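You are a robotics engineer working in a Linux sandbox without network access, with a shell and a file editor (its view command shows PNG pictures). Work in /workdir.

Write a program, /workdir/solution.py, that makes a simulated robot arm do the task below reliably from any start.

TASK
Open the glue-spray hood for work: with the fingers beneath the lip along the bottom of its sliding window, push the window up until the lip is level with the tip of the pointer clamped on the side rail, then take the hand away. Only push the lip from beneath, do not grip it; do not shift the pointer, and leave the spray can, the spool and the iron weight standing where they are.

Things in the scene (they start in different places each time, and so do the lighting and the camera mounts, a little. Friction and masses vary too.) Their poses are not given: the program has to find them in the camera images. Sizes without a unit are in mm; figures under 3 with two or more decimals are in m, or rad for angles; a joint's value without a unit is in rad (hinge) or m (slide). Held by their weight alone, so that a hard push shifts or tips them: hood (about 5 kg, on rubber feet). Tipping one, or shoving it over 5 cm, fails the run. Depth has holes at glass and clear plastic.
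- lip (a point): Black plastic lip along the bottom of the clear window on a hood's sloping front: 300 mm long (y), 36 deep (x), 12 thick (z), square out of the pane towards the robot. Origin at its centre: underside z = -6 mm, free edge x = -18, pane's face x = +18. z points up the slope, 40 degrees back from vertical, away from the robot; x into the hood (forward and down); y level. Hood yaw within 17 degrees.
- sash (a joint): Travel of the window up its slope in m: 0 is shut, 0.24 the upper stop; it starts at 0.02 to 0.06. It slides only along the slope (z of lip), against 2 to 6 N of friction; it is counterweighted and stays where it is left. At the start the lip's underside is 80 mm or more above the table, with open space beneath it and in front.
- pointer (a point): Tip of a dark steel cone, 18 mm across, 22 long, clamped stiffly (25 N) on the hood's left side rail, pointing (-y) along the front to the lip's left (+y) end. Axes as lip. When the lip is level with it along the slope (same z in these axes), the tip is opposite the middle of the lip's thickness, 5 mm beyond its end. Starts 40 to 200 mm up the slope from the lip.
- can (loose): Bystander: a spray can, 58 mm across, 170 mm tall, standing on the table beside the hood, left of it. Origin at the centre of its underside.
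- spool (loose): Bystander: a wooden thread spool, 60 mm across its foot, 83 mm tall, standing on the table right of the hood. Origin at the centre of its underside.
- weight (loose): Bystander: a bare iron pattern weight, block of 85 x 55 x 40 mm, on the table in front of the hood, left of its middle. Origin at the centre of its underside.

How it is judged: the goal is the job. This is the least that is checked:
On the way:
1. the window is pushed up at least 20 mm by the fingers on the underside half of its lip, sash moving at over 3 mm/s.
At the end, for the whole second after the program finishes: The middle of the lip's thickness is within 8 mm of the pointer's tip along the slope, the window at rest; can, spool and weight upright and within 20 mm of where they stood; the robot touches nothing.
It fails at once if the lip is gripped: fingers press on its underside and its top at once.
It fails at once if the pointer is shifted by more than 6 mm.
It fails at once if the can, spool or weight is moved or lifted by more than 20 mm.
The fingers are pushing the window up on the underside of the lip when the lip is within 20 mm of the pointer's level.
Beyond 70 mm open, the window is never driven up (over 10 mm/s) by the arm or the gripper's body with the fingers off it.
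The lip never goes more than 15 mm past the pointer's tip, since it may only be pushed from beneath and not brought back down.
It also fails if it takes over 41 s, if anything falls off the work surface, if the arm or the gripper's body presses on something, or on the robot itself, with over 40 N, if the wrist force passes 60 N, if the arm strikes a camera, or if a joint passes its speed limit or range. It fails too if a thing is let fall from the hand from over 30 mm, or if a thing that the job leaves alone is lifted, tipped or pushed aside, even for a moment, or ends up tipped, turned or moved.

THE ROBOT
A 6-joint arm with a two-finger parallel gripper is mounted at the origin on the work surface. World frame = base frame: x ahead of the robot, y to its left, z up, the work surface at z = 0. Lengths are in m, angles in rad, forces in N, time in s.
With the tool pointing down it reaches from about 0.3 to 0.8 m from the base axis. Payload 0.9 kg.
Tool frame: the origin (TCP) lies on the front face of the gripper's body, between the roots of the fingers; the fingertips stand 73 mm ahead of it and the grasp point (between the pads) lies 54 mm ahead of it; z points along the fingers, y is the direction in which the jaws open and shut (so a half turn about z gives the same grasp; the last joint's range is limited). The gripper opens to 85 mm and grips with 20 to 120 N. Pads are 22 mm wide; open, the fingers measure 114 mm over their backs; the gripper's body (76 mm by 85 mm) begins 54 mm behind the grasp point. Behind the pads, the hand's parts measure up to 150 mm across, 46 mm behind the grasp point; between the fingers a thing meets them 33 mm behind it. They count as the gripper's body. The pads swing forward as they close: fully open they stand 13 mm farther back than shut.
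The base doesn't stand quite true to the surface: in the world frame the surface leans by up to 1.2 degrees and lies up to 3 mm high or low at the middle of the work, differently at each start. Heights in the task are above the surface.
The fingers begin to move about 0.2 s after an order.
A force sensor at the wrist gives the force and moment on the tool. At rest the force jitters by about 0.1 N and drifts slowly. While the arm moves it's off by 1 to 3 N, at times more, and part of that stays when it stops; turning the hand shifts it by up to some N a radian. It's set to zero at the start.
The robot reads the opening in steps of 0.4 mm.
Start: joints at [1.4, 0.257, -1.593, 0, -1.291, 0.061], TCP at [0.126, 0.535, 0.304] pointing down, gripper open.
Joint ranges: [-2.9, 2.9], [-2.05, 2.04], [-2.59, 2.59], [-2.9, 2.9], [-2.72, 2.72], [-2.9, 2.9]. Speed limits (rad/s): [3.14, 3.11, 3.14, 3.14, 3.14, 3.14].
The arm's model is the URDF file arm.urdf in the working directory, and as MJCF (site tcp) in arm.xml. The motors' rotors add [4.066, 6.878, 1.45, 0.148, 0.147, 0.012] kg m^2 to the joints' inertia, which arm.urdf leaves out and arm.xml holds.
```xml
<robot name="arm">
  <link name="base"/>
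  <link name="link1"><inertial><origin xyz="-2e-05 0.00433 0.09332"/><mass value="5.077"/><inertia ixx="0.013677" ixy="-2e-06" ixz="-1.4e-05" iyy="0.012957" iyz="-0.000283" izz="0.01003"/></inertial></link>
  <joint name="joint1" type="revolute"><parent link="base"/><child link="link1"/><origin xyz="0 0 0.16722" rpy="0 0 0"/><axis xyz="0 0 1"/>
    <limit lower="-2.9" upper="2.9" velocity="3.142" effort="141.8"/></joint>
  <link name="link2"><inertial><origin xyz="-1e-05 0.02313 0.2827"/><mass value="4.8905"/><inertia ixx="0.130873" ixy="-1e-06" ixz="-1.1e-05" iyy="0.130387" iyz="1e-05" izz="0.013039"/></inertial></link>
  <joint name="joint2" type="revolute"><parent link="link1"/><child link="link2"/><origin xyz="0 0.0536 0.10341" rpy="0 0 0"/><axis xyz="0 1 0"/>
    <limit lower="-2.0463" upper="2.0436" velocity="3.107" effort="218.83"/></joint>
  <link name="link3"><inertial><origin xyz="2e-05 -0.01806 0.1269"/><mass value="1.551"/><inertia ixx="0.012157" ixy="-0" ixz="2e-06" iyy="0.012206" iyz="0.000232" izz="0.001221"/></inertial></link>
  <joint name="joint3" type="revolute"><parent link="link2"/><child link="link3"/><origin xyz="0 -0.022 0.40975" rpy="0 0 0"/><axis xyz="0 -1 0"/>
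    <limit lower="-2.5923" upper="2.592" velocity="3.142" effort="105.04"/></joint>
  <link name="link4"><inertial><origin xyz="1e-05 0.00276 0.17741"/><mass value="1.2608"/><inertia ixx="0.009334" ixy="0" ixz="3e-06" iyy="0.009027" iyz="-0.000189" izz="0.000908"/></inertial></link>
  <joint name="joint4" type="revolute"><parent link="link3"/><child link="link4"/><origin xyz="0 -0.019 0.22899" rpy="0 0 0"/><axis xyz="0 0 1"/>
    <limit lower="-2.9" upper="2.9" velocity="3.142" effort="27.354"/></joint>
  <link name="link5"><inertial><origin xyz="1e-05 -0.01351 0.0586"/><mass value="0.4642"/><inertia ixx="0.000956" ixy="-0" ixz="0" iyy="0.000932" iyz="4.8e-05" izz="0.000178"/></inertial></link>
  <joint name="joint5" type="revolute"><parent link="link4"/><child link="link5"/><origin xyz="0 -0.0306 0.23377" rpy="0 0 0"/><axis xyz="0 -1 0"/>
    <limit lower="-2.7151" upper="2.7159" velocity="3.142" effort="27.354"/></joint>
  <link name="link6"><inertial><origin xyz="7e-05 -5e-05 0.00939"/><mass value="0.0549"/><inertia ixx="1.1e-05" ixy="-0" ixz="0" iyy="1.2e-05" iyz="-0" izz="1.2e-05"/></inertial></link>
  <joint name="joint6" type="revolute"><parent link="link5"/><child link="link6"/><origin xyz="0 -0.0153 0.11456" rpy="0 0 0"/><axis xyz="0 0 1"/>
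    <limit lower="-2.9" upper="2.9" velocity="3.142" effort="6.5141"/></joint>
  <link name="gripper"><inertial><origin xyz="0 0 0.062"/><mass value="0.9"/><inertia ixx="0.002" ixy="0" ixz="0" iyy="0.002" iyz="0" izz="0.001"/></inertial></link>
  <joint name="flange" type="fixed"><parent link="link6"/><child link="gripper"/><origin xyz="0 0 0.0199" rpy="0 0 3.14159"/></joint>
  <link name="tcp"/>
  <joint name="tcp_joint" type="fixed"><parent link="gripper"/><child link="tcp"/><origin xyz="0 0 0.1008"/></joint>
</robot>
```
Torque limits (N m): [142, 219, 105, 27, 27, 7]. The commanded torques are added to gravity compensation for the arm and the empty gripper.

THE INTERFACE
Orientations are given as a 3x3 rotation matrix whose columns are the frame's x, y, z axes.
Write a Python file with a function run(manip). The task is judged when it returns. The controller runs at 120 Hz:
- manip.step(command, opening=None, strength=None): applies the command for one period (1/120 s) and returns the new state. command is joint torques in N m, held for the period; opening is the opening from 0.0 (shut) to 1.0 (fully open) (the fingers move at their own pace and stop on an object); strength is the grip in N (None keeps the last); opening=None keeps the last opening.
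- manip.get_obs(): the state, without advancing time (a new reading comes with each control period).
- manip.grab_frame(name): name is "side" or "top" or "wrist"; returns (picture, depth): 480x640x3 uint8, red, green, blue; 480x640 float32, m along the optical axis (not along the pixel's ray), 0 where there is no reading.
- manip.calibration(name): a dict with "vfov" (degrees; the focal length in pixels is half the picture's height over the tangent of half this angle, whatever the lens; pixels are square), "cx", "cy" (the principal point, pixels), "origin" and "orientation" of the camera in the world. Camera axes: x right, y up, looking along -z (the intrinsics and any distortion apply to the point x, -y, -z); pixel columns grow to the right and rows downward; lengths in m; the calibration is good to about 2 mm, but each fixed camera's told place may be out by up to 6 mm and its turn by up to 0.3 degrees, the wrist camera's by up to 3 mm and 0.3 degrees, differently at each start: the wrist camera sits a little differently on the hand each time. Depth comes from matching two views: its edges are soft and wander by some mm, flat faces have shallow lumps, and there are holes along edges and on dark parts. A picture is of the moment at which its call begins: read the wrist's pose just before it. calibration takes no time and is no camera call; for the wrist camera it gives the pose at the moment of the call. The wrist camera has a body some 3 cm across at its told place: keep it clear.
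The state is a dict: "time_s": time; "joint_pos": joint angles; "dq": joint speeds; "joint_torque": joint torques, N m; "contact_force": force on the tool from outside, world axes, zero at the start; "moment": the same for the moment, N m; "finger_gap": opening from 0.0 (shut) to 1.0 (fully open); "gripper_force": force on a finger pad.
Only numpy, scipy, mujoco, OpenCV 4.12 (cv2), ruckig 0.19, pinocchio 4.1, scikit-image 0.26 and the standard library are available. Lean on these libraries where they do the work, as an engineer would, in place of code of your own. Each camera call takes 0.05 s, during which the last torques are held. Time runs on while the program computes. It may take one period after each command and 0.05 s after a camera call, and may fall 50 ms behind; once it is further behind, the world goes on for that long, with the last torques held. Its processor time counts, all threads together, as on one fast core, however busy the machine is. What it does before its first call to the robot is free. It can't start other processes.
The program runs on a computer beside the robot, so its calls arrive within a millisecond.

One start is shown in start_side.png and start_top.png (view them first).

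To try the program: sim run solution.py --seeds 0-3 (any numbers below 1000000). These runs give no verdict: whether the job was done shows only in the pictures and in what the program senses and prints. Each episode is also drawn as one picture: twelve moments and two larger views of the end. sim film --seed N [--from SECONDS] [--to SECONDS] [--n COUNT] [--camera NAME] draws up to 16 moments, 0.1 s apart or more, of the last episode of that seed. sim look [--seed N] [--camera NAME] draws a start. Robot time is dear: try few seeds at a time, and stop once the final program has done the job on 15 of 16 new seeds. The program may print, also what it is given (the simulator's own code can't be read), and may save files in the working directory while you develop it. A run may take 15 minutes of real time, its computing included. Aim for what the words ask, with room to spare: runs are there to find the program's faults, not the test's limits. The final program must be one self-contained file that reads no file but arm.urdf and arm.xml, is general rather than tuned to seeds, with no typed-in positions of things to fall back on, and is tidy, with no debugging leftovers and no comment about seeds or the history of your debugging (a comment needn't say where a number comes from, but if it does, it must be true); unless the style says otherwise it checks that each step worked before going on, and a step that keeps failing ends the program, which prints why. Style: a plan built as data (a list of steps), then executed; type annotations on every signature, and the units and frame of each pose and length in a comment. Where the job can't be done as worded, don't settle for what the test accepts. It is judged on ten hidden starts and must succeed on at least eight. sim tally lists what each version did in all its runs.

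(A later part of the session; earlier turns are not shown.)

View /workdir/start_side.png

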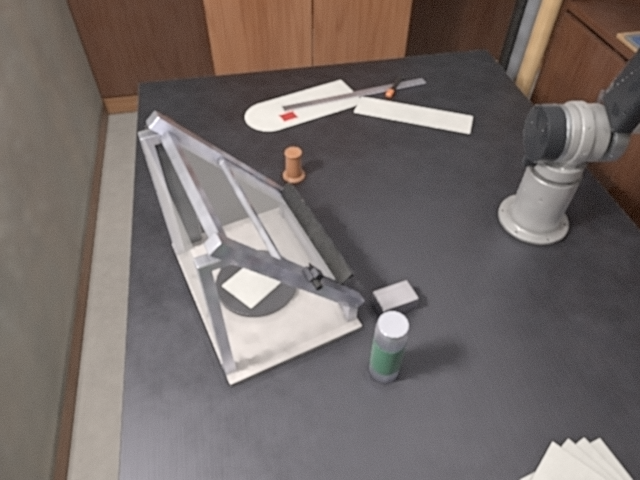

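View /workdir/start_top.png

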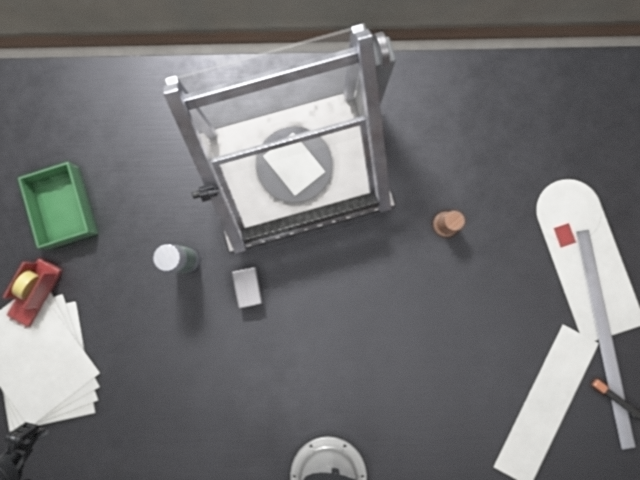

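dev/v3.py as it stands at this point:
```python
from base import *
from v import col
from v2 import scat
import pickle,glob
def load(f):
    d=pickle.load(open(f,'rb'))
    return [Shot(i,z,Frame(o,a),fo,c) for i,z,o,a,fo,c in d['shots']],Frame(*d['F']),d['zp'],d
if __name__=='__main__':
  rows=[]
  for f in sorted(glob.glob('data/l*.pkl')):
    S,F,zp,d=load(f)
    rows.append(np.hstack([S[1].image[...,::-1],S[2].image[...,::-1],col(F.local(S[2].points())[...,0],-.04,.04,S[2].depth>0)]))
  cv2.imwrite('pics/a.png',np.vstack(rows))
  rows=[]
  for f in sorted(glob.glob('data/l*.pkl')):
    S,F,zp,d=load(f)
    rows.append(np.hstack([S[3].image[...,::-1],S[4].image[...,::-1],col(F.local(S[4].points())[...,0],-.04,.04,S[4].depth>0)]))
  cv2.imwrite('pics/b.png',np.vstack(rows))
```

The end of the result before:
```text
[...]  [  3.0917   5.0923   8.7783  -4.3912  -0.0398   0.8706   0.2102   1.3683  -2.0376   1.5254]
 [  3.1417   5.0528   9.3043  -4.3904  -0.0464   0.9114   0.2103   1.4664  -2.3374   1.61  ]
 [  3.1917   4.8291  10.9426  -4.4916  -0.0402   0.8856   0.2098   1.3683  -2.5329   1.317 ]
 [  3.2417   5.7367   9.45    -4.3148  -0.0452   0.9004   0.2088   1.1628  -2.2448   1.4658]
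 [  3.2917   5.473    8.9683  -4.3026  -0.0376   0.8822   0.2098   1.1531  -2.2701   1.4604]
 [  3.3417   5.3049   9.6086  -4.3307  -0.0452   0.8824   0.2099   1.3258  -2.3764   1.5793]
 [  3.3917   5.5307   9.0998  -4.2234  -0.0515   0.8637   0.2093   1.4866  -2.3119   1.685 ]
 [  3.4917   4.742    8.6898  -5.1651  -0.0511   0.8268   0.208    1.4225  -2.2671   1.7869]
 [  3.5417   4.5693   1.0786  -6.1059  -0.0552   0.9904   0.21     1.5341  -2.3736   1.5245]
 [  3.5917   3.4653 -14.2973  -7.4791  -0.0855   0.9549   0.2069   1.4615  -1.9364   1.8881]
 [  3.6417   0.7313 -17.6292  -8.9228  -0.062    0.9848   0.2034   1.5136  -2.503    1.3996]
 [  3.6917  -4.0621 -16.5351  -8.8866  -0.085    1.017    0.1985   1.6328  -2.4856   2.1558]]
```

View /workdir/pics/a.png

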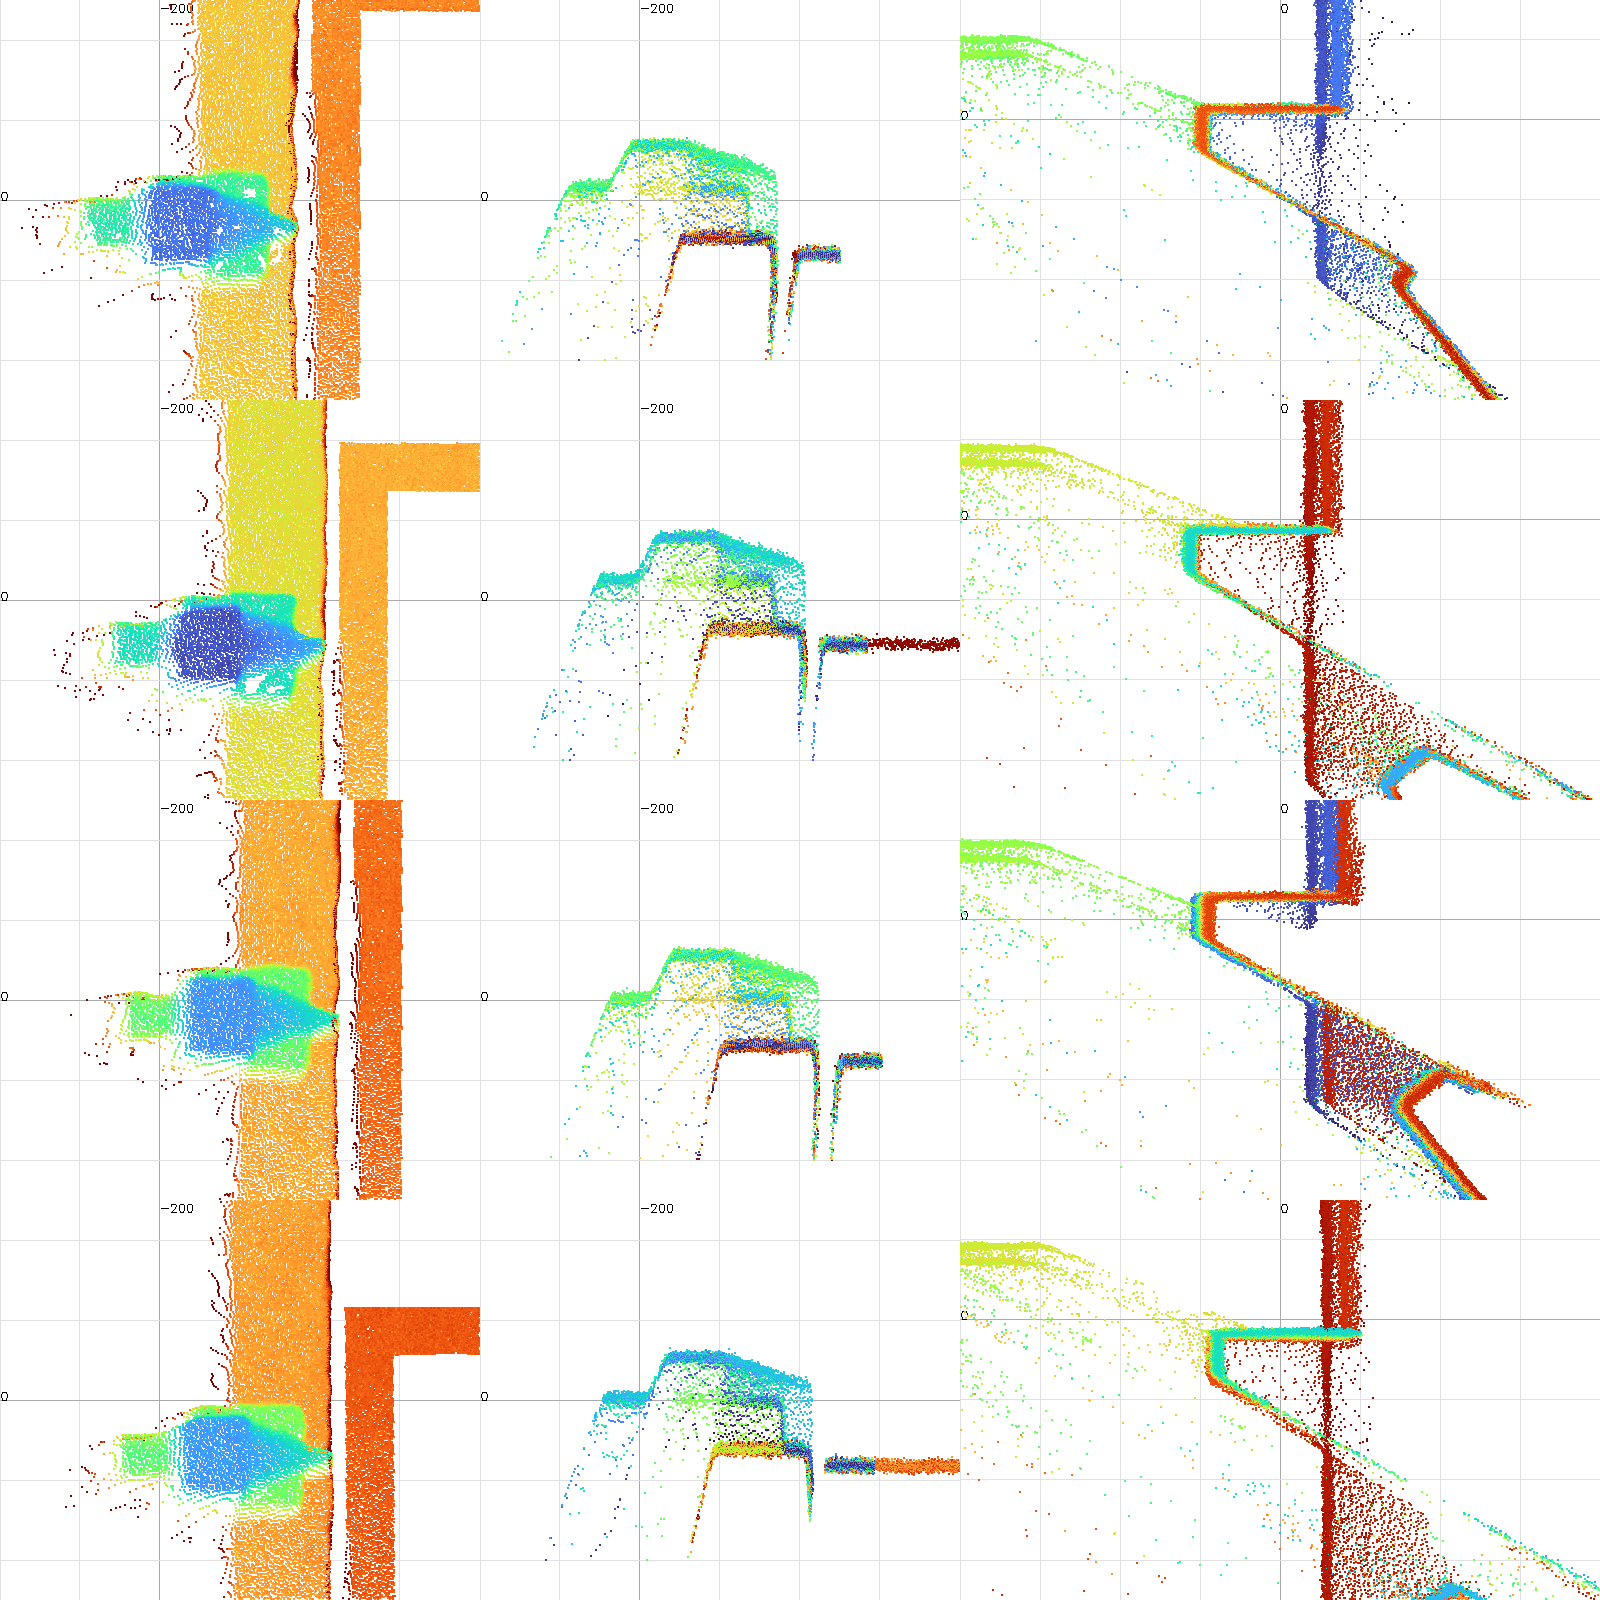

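```bash
cd /workdir; cat > dev/v5.py <<'E'
from v3 import *
class M:
    def get_obs(s): return dict(joint_pos=np.zeros(6))
A=Arm(M())
rows=[]
for f in sorted(glob.glob('data/l*.pkl'))[:2]:
    S,F,zp,d=load(f)
    T=A.tool(d['qs'][0]); L=T.local(S[1].points())[(S[1].depth>0)&(S[1].depth<.16)]
    one=lambda v,a,b: col(v[:,None],a,b,np.ones((len(v),1),bool))[:,0]
    rows.append(np.hstack([scat(L[:,1],L[:,2],one(L[:,0],0,.03),(-.08,.08),(-.02,.09),5000),scat(L[:,0],L[:,2],one(abs(L[:,1]),0,.06),(-.02,.06),(-.02,.09),5000)]))
cv2.imwrite('pics/a.png',np.vstack(rows))
E
python dev/v5.py
```

View /workdir/pics/a.png

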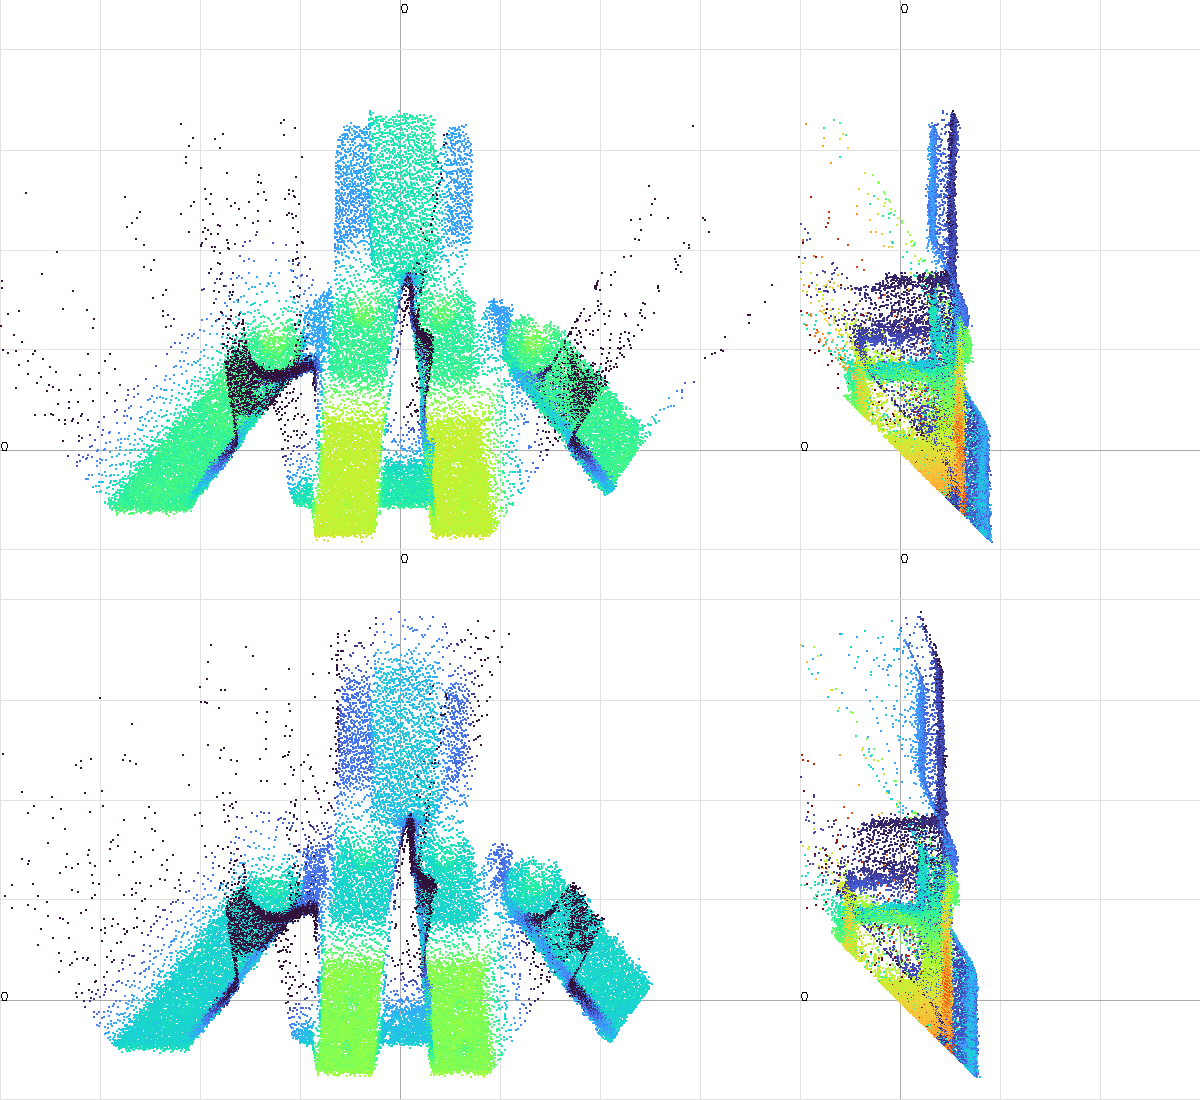

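```bash
cd /workdir; cat > solution.py <<'E'
"""Push the glue-spray hood's window up until its lip is level with the pointer.

The top camera finds the hood roughly; the wrist camera measures the pointer
and the lip, so that its mounting error drops out of their difference. The
shut fingers go flat under the middle of the lip and push it to just short of
the pointer. The lip is measured again there and pushed the rest of the way,
and the hand comes out to see lip and pointer together in one picture.

Units are m, rad, s and N. Frames:
  world  the robot's base.
  tool   origin at the TCP, z along the fingers, x towards the wrist camera.
  hood   fixed, with the lip's axes (x into the hood, y left, z up the slope)
         and its origin at the lip's centre as first seen. A "level" is a z.
"""
from __future__ import annotations

from dataclasses import dataclass
from typing import Any, Callable

import mujoco
import numpy as np
from ruckig import InputParameter, Ruckig, Synchronization, Trajectory
from scipy import ndimage

Array = np.ndarray

DT = 1 / 120  # s, control period
SLOPE = np.radians(40)  # rad, the hood's front, back from vertical

# Sizes of the hood's parts: m, hood frame.
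LIP_HALF_THICKNESS = 0.006
LIP_EDGE_X = -0.018
RAIL_FACE_X = 0.012
RAIL_Y = 0.167  # middle of each side rail, either side of the lip's centre
RAIL_WIDTH = 0.024
POINTER_HEAD_PROUD = 0.017  # only the cone and its block stand this far off the rail
POINTER_HEAD_WIDTH = 0.018  # along the slope

PAD = np.array([0.011, 0.0, 0.073])  # m, tool frame: upper edge of the shut fingertips
LEVEL_TOLERANCE = 0.004  # m along the slope, lip from pointer


class StepFailed(Exception):
    """A step's check did not pass; the message says why."""


def require(condition: bool, complaint: str) -> None:
    if not condition:
        raise StepFailed(complaint)


@dataclass(frozen=True)
class Frame:
    origin: Array  # m, world
    axes: Array  # columns are the frame's x, y, z in the world

    def local(self, points: Array) -> Array:
        """World points (m) in this frame."""
        return (points - self.origin) @ self.axes

    def world(self, points: Array) -> Array:
        """Points of this frame (m) in the world."""
        return self.origin + points @ self.axes.T

    def shifted(self, x: float, y: float, z: float) -> Frame:
        """This frame moved along its own axes (m)."""
        return Frame(self.world(np.array([x, y, z])), self.axes)


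# ---------------------------------------------------------------- the arm


def profile(start: Array, goal: Array, speed: float, accel: float) -> list[Array]:
    """Straight jerk-limited move: position, speed and acceleration for each period."""
    count = len(start)
    request = InputParameter(count)
    request.current_position, request.target_position = start, goal
    request.max_velocity = [speed] * count
    request.max_acceleration = [accel] * count
    request.max_jerk = [6 * accel] * count
    request.synchronization = Synchronization.Phase
    path = Trajectory(count)
    Ruckig(count).calculate(request, path)
    times = np.minimum(np.arange(1, path.duration / DT + 1) * DT, path.duration)
    return [np.array(path.at_time(t)) for t in times]


class Arm:
    """Kinematics, servo, guarded moves and cameras. The fingers are kept shut."""

    KP = np.array([900, 900, 900, 900, 1200, 2000])  # 1/s^2
    KD = np.array([50, 50, 50, 50, 55, 65])  # 1/s
    KI = 6 * KP  # 1/s^3
    INTEGRAL_LIMIT = np.array([10, 10, 15, 25, 25, 40])  # rad/s^2
    # Joint 4 stays at zero: the hand works nearly in line with the forearm,
    # where steering all six axes would spin the wrist through its singularity.
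    STEERED = [0, 1, 2, 4, 5]
    ELBOW_UP = np.array([0.0, 0.0, -2.0, 0.0, 0.0, 0.0])  # rad, where IK starts from

    def __init__(self, manip: Any) -> None:
        self.model = mujoco.MjModel.from_xml_path("arm.xml")
        self.model.opt.gravity[:] = 0  # the robot compensates gravity itself
        self.data = mujoco.MjData(self.model)
        self.manip = manip
        self.obs = manip.get_obs()
        self.target = np.array(self.obs["joint_pos"])  # rad
        self.integral = np.zeros(6)  # rad/s^2

    def tool(self, joints: Array | None = None) -> Frame:
        """Tool pose at the given joint angles (rad), or at the measured ones."""
        self.data.qpos[:] = self.obs["joint_pos"] if joints is None else joints
        mujoco.mj_kinematics(self.model, self.data)
        return Frame(self.data.site_xpos[0].copy(), self.data.site_xmat[0].reshape(3, 3).copy())

    def solve(self, pad: Array, up: Array, guess: Array, margin: float) -> Array | None:
        """Joints (rad) with PAD at `pad` (m, world) and tool x along `up` (world).

        None unless every joint stays `margin` (rad) inside its range.
        """
        joints = guess.copy()
        linear, angular = np.zeros((3, 6)), np.zeros((3, 6))
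        for _ in range(50):
            tool = self.tool(joints)
            point, across = tool.world(PAD), tool.axes[:, 1:]
            error = np.r_[pad - point, np.cross(tool.axes[:, 0], up) @ across]
            if np.linalg.norm(error) < 1e-7:
                low, high = self.model.jnt_range.T
                return joints if np.all((low + margin < joints) & (joints < high - margin)) else None
            mujoco.mj_comPos(self.model, self.data)
            mujoco.mj_jac(self.model, self.data, linear, angular, point, self.model.site_bodyid[0])
            change = np.linalg.solve(np.vstack([linear, across.T @ angular])[:, self.STEERED], error)
            joints[self.STEERED] += change * min(1.0, 0.3 / np.abs(change).max())
        return None

    def servo(self, joints: Array, speed: Array, accel: Array) -> None:
        """One period of computed-torque control (rad, rad/s, rad/s^2)."""
        error = joints - self.obs["joint_pos"]
        self.integral = np.clip(self.integral + self.KI * error * DT,
                                -self.INTEGRAL_LIMIT, self.INTEGRAL_LIMIT)
        self.data.qpos[:], self.data.qvel[:] = self.obs["joint_pos"], speed
        self.data.qacc[:] = accel + self.KP * error + self.KD * (speed - self.obs["dq"]) + self.integral
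        mujoco.mj_inverse(self.model, self.data)
        self.obs = self.manip.step(self.data.qfrc_inverse.copy(), opening=0.0, strength=40.0)
        self.target = joints

    def hold(self, seconds: float) -> None:
        for _ in range(round(seconds / DT)):
            self.servo(self.target, np.zeros(6), np.zeros(6))

    def guard(self, baseline: Array, limit: float) -> None:
        """Stop if the wrist force has moved over `limit` from `baseline` (N, world)."""
        force = np.linalg.norm(self.obs["contact_force"] - baseline)
        if force > limit:
            self.target = np.array(self.obs["joint_pos"])
            self.integral[:] = 0
            self.hold(0.3)
            raise StepFailed(f"the hand met {force:.0f} N of resistance")

    def swing(self, joints: Array, speed: float, force_limit: float) -> None:
        """Move in joint space to `joints` (rad) at up to `speed` (rad/s)."""
        baseline = np.array(self.obs["contact_force"])
        for sample in profile(self.target, joints, speed, 2.0):
            self.servo(*sample)
            self.guard(baseline, force_limit)

    def line(self, joints: Array, speed: float, force_limit: float) -> None:
        """Move PAD in a straight line at up to `speed` (m/s), ending at `joints` (rad)."""
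        baseline = np.array(self.obs["contact_force"])
        first, last = self.tool(self.target), self.tool(joints)
        start, travel = first.world(PAD), last.world(PAD) - first.world(PAD)
        length = max(float(np.linalg.norm(travel)), 1e-4)
        previous = np.zeros(6)  # rad/s
        for sample in profile(np.zeros(1), np.array([length]), speed, 0.4):
            share = sample[0, 0] / length
            up = (1 - share) * first.axes[:, 0] + share * last.axes[:, 0]
            following = self.solve(start + share * travel, up, self.target, margin=0.02)
            require(following is not None, "the path leaves the arm's reach")
            rate = (following - self.target) / DT
            self.servo(following, rate, (rate - previous) / DT)
            self.guard(baseline, force_limit)
            previous = rate

    def scan(self, camera: str) -> Array:
        """One depth picture as 480 x 640 points (m, world), NaN where there is no reading."""
        lens = self.manip.calibration(camera)
        _, depth = self.manip.grab_frame(camera)
        self.obs = self.manip.get_obs()
        self.hold(3 * DT)
        rows, columns = np.indices(depth.shape)
        focal = depth.shape[0] / 2 / np.tan(np.radians(lens["vfov"]) / 2)  # pixels
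        rays = np.dstack([(columns - lens["cx"]) / focal, (lens["cy"] - rows) / focal,
                          np.full(depth.shape, -1.0)])
        pose = Frame(np.array(lens["origin"]), np.array(lens["orientation"]))
        return pose.world(rays * np.where(depth > 0, depth, np.nan)[..., None])


# ---------------------------------------------------------------- perception


def crop(points: Array, x: tuple[float, float], y: tuple[float, float],
         z: tuple[float, float]) -> Array:
    """The points inside a box (m, in the points' own frame)."""
    low, high = np.transpose([x, y, z])
    return points[np.all((low < points) & (points < high), axis=1)]


def densest(values: Array, width: float, least: int, what: str) -> float:
    """Middle of the band of `width` (m) that holds the most of `values` (m)."""
    require(len(values) >= least, f"cannot see {what}")
    ordered = np.sort(values)
    counts = np.searchsorted(ordered, ordered + width) - np.arange(len(ordered))
    first = counts.argmax()
    require(counts[first] >= least, f"cannot make out {what}")
    return float(np.median(ordered[first:first + counts[first]]))


def fit_plane(points: Array, bands: tuple[float, ...]) -> tuple[Array, Array]:
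    """A point (m) and the upward normal of a plane, dropping outliers band (m) by band."""
    inliers = points
    for band in bands:
        require(len(inliers) >= 500, "too few depth readings to fit a plane")
        centre = inliers.mean(axis=0)
        normal = np.linalg.eigh(np.cov(inliers.T))[1][:, 0]
        inliers = points[np.abs((points - centre) @ normal) < band]
    return centre, normal * np.sign(normal[2])


def find_hood(scan: Array) -> tuple[Frame, float]:
    """The hood frame and the pointer's rough level (m), from a top scan (m, world)."""
    radius = np.hypot(scan[..., 0], scan[..., 1])
    table = scan[(np.abs(scan[..., 2]) < 0.03) & (radius > 0.2) & (radius < 0.85)]
    on_table, up = fit_plane(table[::11], (0.01, 0.005, 0.004, 0.004))

    # The hood's frame is the largest thing that stands clear of the table.
    raised = ((scan - on_table) @ up > 0.06) & (radius > 0.3)
    require(raised.any(), "cannot see the hood")
    labels, _ = ndimage.label(ndimage.binary_dilation(raised, iterations=2))
    hood = scan[raised & (labels == np.bincount(labels[raised]).argmax())]
    centre, normal = fit_plane(hood, (0.03, 0.015, 0.01, 0.006, 0.005, 0.005))
    require(abs(np.arcsin(normal @ up) - SLOPE) < 0.15, "cannot make out the hood's sloping front")
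    left = np.cross(normal, up)
    left /= np.linalg.norm(left)
    slope = np.cross(left, up) * np.sin(SLOPE) + up * np.cos(SLOPE)
    frame = Frame(centre, np.column_stack([np.cross(left, slope), left, slope]))

    # The two side rails fix its middle and its front.
    front = crop(frame.local(hood), (-0.015, 0.005), (-0.3, 0.3), (-0.05, 0.3))
    middles = np.arange(-0.08, 0.08, 0.001)
    on_rail = np.abs(np.abs(front[:, 1] - middles[:, None]) - RAIL_Y) < RAIL_WIDTH / 2
    best = on_rail.sum(axis=1).argmax()
    face = densest(front[on_rail[best], 0], 0.006, 200, "the hood's side rails")
    frame = frame.shifted(face - RAIL_FACE_X, middles[best], 0.0)

    lip = crop(frame.local(hood), (-0.02, 0.002), (-0.12, 0.12), (-0.4, 0.1))
    frame = frame.shifted(0.0, 0.0, densest(lip[:, 2], 0.006, 100, "the lip") - LIP_HALF_THICKNESS)
    clamp = crop(frame.local(hood), (-0.025, 0.001), (0.15, 0.205), (0.02, 0.23))
    return frame, densest(clamp[:, 2], 0.025, 15, "the pointer")


def without_hand(scan: Array, tool: Frame) -> Array:
    """The readings of a wrist scan (m, world) that are near the hand but not on it."""
    points = scan.reshape(-1, 3)[::3]
    _, side, ahead = tool.local(points).T
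    outline = 0.025 + np.maximum(0.0, 0.045 - ahead)  # m, tool frame: the shut hand's half width
    return points[(ahead < 0.3) & ((ahead > PAD[2] + 0.015) | (np.abs(side) > outline))]


def find_lip(points: Array, near: float, span: tuple[float, float]) -> tuple[float, float]:
    """The lip's level and its free edge's x, from its part within `span` in y (m, hood)."""
    face = crop(points, (-0.01, 0.004), span, (near - 0.03, near + 0.04))
    level = densest(face[:, 2], 0.003, 40, "the top of the lip") - LIP_HALF_THICKNESS
    edge = crop(points, (-0.035, 0.0), span, (level - 0.004, level + 0.003))
    return level, densest(edge[:, 0], 0.004, 40, "the edge of the lip")


def find_pointer(points: Array, near: float) -> tuple[float, float]:
    """The pointer's level and the x of the rail's face beside it (m, hood)."""
    rail = crop(points, (-0.005, 0.03), (RAIL_Y - 0.008, RAIL_Y + 0.008), (near + 0.025, near + 0.08))
    face = densest(rail[:, 0], 0.003, 100, "the left rail")
    head = crop(points, (face - 0.03, face - POINTER_HEAD_PROUD), (0.15, 0.21), (near - 0.03, near + 0.03))
    require(len(head) >= 60, "cannot see the pointer")
    # The cone and its block are symmetric about the level of the tip.
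    low, high = np.percentile(head[:, 2], [4, 96])
    require(abs(high - low - POINTER_HEAD_WIDTH) < 0.005, "cannot make out the whole of the pointer")
    return float(low + high) / 2, face


# ---------------------------------------------------------------- steps


@dataclass
class Job:
    """The arm and what is known of the scene so far."""

    arm: Arm
    hood: Frame | None = None
    lip: float = 0.0  # m, hood: level of the middle of the lip's thickness
    pointer: float = 0.0  # m, hood: level of the pointer's tip

    def pad_level(self) -> float:
        """Level of PAD (m, hood)."""
        return float(self.hood.local(self.arm.tool().world(PAD))[2])

    def wrist_points(self) -> Array:
        """What the wrist camera sees once the arm has settled (m, hood)."""
        self.arm.hold(0.25)
        return self.hood.local(without_hand(self.arm.scan("wrist"), self.arm.tool()))


def at_lip(job: Job) -> float:
    return job.lip


def at_pointer(job: Job) -> float:
    return job.pointer


def at_hand(job: Job) -> float:
    return job.pad_level()


def at_finish(job: Job) -> float:
    """Level of PAD (m, hood) at which the lip that it bears comes level with the pointer."""
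    return job.pad_level() + max(0.0, job.pointer - job.lip)


@dataclass(frozen=True)
class Move:
    """Take PAD to a place before the hood, the fingers flat to the lip's underside."""

    datum: Callable[[Job], float]  # gives the level that the z of `place` counts from
    place: tuple[float, float, float]  # m, hood
    speed: float  # m/s; rad/s for a swing
    force_limit: float = 10.0  # N
    swing: bool = False  # in joint space, not along a line

    def __call__(self, job: Job) -> None:
        arm, hood = job.arm, job.hood
        goal = hood.world(np.add(self.place, [0.0, 0.0, self.datum(job)]))  # m, world
        # Close to the base the elbow runs out of range; dipping the fingers relieves it.
        for dip in np.radians([0, 3, 6, 9, 12, 15]):
            up = hood.axes @ [np.sin(dip), 0.0, np.cos(dip)]
            joints = arm.solve(goal, up, arm.ELBOW_UP, margin=0.06)
            if joints is not None:
                break
        else:
            raise StepFailed("the place is out of the arm's reach")
        (arm.swing if self.swing else arm.line)(joints, self.speed, self.force_limit)
        arm.hold(0.1)
        miss = np.linalg.norm(arm.tool().world(PAD) - goal)
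        require(miss < 0.004, f"the hand stopped {miss * 1e3:.0f} mm from its place")


def survey(job: Job) -> None:
    job.hood, job.pointer = find_hood(job.arm.scan("top"))
    job.arm.obs = job.arm.manip.get_obs()


def check_fingers_shut(job: Job) -> None:
    job.arm.hold(0.1)
    require(job.arm.obs["finger_gap"] < 0.05, "the fingers have not shut")


def measure_pointer(job: Job) -> None:
    job.pointer, rail_face = find_pointer(job.wrist_points(), job.pointer)
    job.hood = job.hood.shifted(rail_face - RAIL_FACE_X, 0.0, 0.0)


def measure_lip(job: Job) -> None:
    job.lip, edge = find_lip(job.wrist_points(), job.lip, (-0.1, 0.1))
    job.hood = job.hood.shifted(edge - LIP_EDGE_X, 0.0, 0.0)
    require(job.lip < job.pointer + LEVEL_TOLERANCE, "the lip is already above the pointer")


def measure_borne_lip(job: Job) -> None:
    resting = job.pad_level() + LIP_HALF_THICKNESS  # m, hood: level of a lip lying on the pads
    job.lip, _ = find_lip(job.wrist_points(), resting, (-0.1, 0.1))
    require(job.lip > resting - 0.008, "the lip has not come up with the fingers")


def check_level(job: Job) -> None:
    points = job.wrist_points()
    job.pointer, _ = find_pointer(points, job.pointer)
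    job.lip, _ = find_lip(points, job.pointer, (0.03, 0.14))
    report = f"the lip is {(job.lip - job.pointer) * 1e3:+.1f} mm from the pointer's level"
    require(abs(job.lip - job.pointer) < LEVEL_TOLERANCE, report)
    print(report)


@dataclass(frozen=True)
class Step:
    name: str
    action: Callable[[Job], None]  # raises StepFailed if it did not work
    tries: int = 1
    redo_from: str | None = None  # the step to go back to, once, if every try fails


# m, hood: x of the fingertips.
FAR, VIEW, CLEAR, UNDER = -0.12, -0.06, -0.036, 0.0
BESIDE_POINTER = 0.09  # m, hood: y of the fingertips while the pointer is looked at
BELOW = -LIP_HALF_THICKNESS - 0.011  # m, from the lip's level: PAD passes under it freely
SHORT = -LIP_HALF_THICKNESS - 0.012  # m, from the pointer's level: PAD ends the first push
PUSH_LIMIT = 20.0  # N

PLAN = [
    Step("find the hood", survey, tries=3),
    Step("swing round to the hood", Move(at_lip, (FAR, 0.06, 0.18), 1.0, 15.0, swing=True)),
    Step("check that the fingers are shut", check_fingers_shut, tries=5),
    Step("face the pointer", Move(at_pointer, (VIEW, BESIDE_POINTER, -0.01), 0.15)),
    Step("measure the pointer", measure_pointer, tries=4),
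    Step("face the lip", Move(at_lip, (-0.045, 0.0, 0.01), 0.15)),
    Step("measure the lip", measure_lip, tries=4),
    Step("go down past the lip", Move(at_lip, (CLEAR, 0.0, BELOW), 0.08)),
    Step("put the fingers under the lip", Move(at_lip, (UNDER, 0.0, BELOW), 0.04, 7.0)),
    Step("meet the lip", Move(at_hand, (UNDER, 0.0, 0.0), 0.02, PUSH_LIMIT)),
    Step("push to just short of the pointer", Move(at_pointer, (UNDER, 0.0, SHORT), 0.04, PUSH_LIMIT)),
    Step("measure the lip on the fingers", measure_borne_lip, tries=3),
    Step("push the lip level", Move(at_finish, (UNDER, 0.0, 0.0), 0.015, PUSH_LIMIT)),
    Step("lower the fingers off the lip", Move(at_pointer, (UNDER, 0.0, BELOW), 0.04, PUSH_LIMIT)),
    Step("draw the fingers out", Move(at_hand, (VIEW, 0.0, 0.0), 0.1)),
    Step("face lip and pointer", Move(at_pointer, (VIEW, BESIDE_POINTER, 0.0), 0.15)),
    Step("check the level", check_level, tries=3, redo_from="face the lip"),
    Step("take the hand away", Move(at_pointer, (FAR, 0.06, 0.04), 0.15)),
]


def attempt(step: Step, job: Job) -> StepFailed | None:
    """Try a step as often as it allows; the last failure if it never worked."""
    failure = None
    for _ in range(step.tries):
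        try:
            step.action(job)
            return None
        except StepFailed as error:
            failure = error
    return failure


def run(manip: Any) -> None:
    job = Job(Arm(manip))
    names = [step.name for step in PLAN]
    redone: set[str] = set()
    index = 0
    while index < len(PLAN):
        step = PLAN[index]
        failure = attempt(step, job)
        if failure is None:
            index += 1
        elif step.redo_from and step.name not in redone:
            print(f"'{step.name}': {failure}; going back to '{step.redo_from}'")
            redone.add(step.name)
            index = names.index(step.redo_from)
        else:
            print(f"stopped at '{step.name}': {failure}")
            break
    job.arm.hold(0.3)
E
cat > dev/t1.py <<'E'
import sys; sys.path.insert(0,'/workdir')
from v3 import load
import solution as s, glob, numpy as np, time
class M:
    def get_obs(s): return dict(joint_pos=np.zeros(6))
A=s.Arm(M())
def sc(S): P=S.points(); P[S.depth==0]=np.nan; return P
for f in sorted(glob.glob('data/l*.pkl')):
    S,F,zp,d=load(f)
    P=sc(S[0]);t=time.time(); H,p=s.find_hood(P); print(F.local(H.origin).round(4),round(p,4),time.time()-t)
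    for i in range(1,5):
        P=sc(S[i]);t=time.time();pts=H.local(s.without_hand(P,A.tool(d['qs'][i-1])))
        for fn in (lambda: s.find_pointer(pts,p), lambda: s.find_lip(pts,0,(-.1,.1)),lambda: s.find_lip(pts,0,(.03,.14))):
            try: print('   ',np.round(np.array(fn())*1e3,1),end='')
            except s.StepFailed as e: print('   ',e,end='')
        print('  ',round(time.time()-t,3))
E
python dev/t1.py
```

```text
[-0.0013  0.0089 -0.0008] 0.1323 0.02118539810180664
    [127.8  10.5]    cannot see the edge of the lip    cannot see the top of the lip   0.004
    [126.9  10.6]    cannot make out the top of the lip    cannot make out the top of the lip   0.004
    cannot see the left rail    [ -2.1 -17.9]    [ -2.1 -18.3]   0.005
    cannot see the left rail    [ -2.4 -18.2]    [ -2.3 -18.4]   0.005
[-0.0013  0.0068 -0.001 ] 0.1469 0.014954805374145508
    [137.6   8.4]    cannot see the top of the lip    cannot see the top of the lip   0.002
    [136.6   8.5]    cannot see the top of the lip    cannot see the top of the lip   0.003
    cannot see the left rail    [ -7.6 -21.2]    [ -7.6 -21.2]   0.004
    cannot see the left rail    [ -7.4 -21.1]    [ -7.3 -20.7]   0.005
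[-0.0008  0.0054 -0.0007] 0.1237 0.015128850936889648
    [120.9  12.2]    cannot make out the top of the lip    cannot see the top of the lip   0.003
    [120.   12.2]    [  0.8 -18.2]    cannot see the top of the lip   0.004
    cannot see the left rail    [  0.8 -18.5]    [  0.8 -17.7]   0.005
    cannot see the left rail    [  0.5 -18.4]    [  0.6 -17.5]   0.005
[-0.0003  0.005  -0.0006] 0.1613 0.015745878219604492
    [148.8  12.3]    cannot see the top of the lip    cannot see the top of the lip   0.002
    [148.4  12.4]    cannot see the top of the lip    cannot see the top of the lip   0.003
    cannot see the left rail    [ -8.9 -15.9]    [ -9. -16.]   0.004
    cannot see the left rail    [ -8.7 -16. ]    [ -9.4 -16.7]   0.005
```

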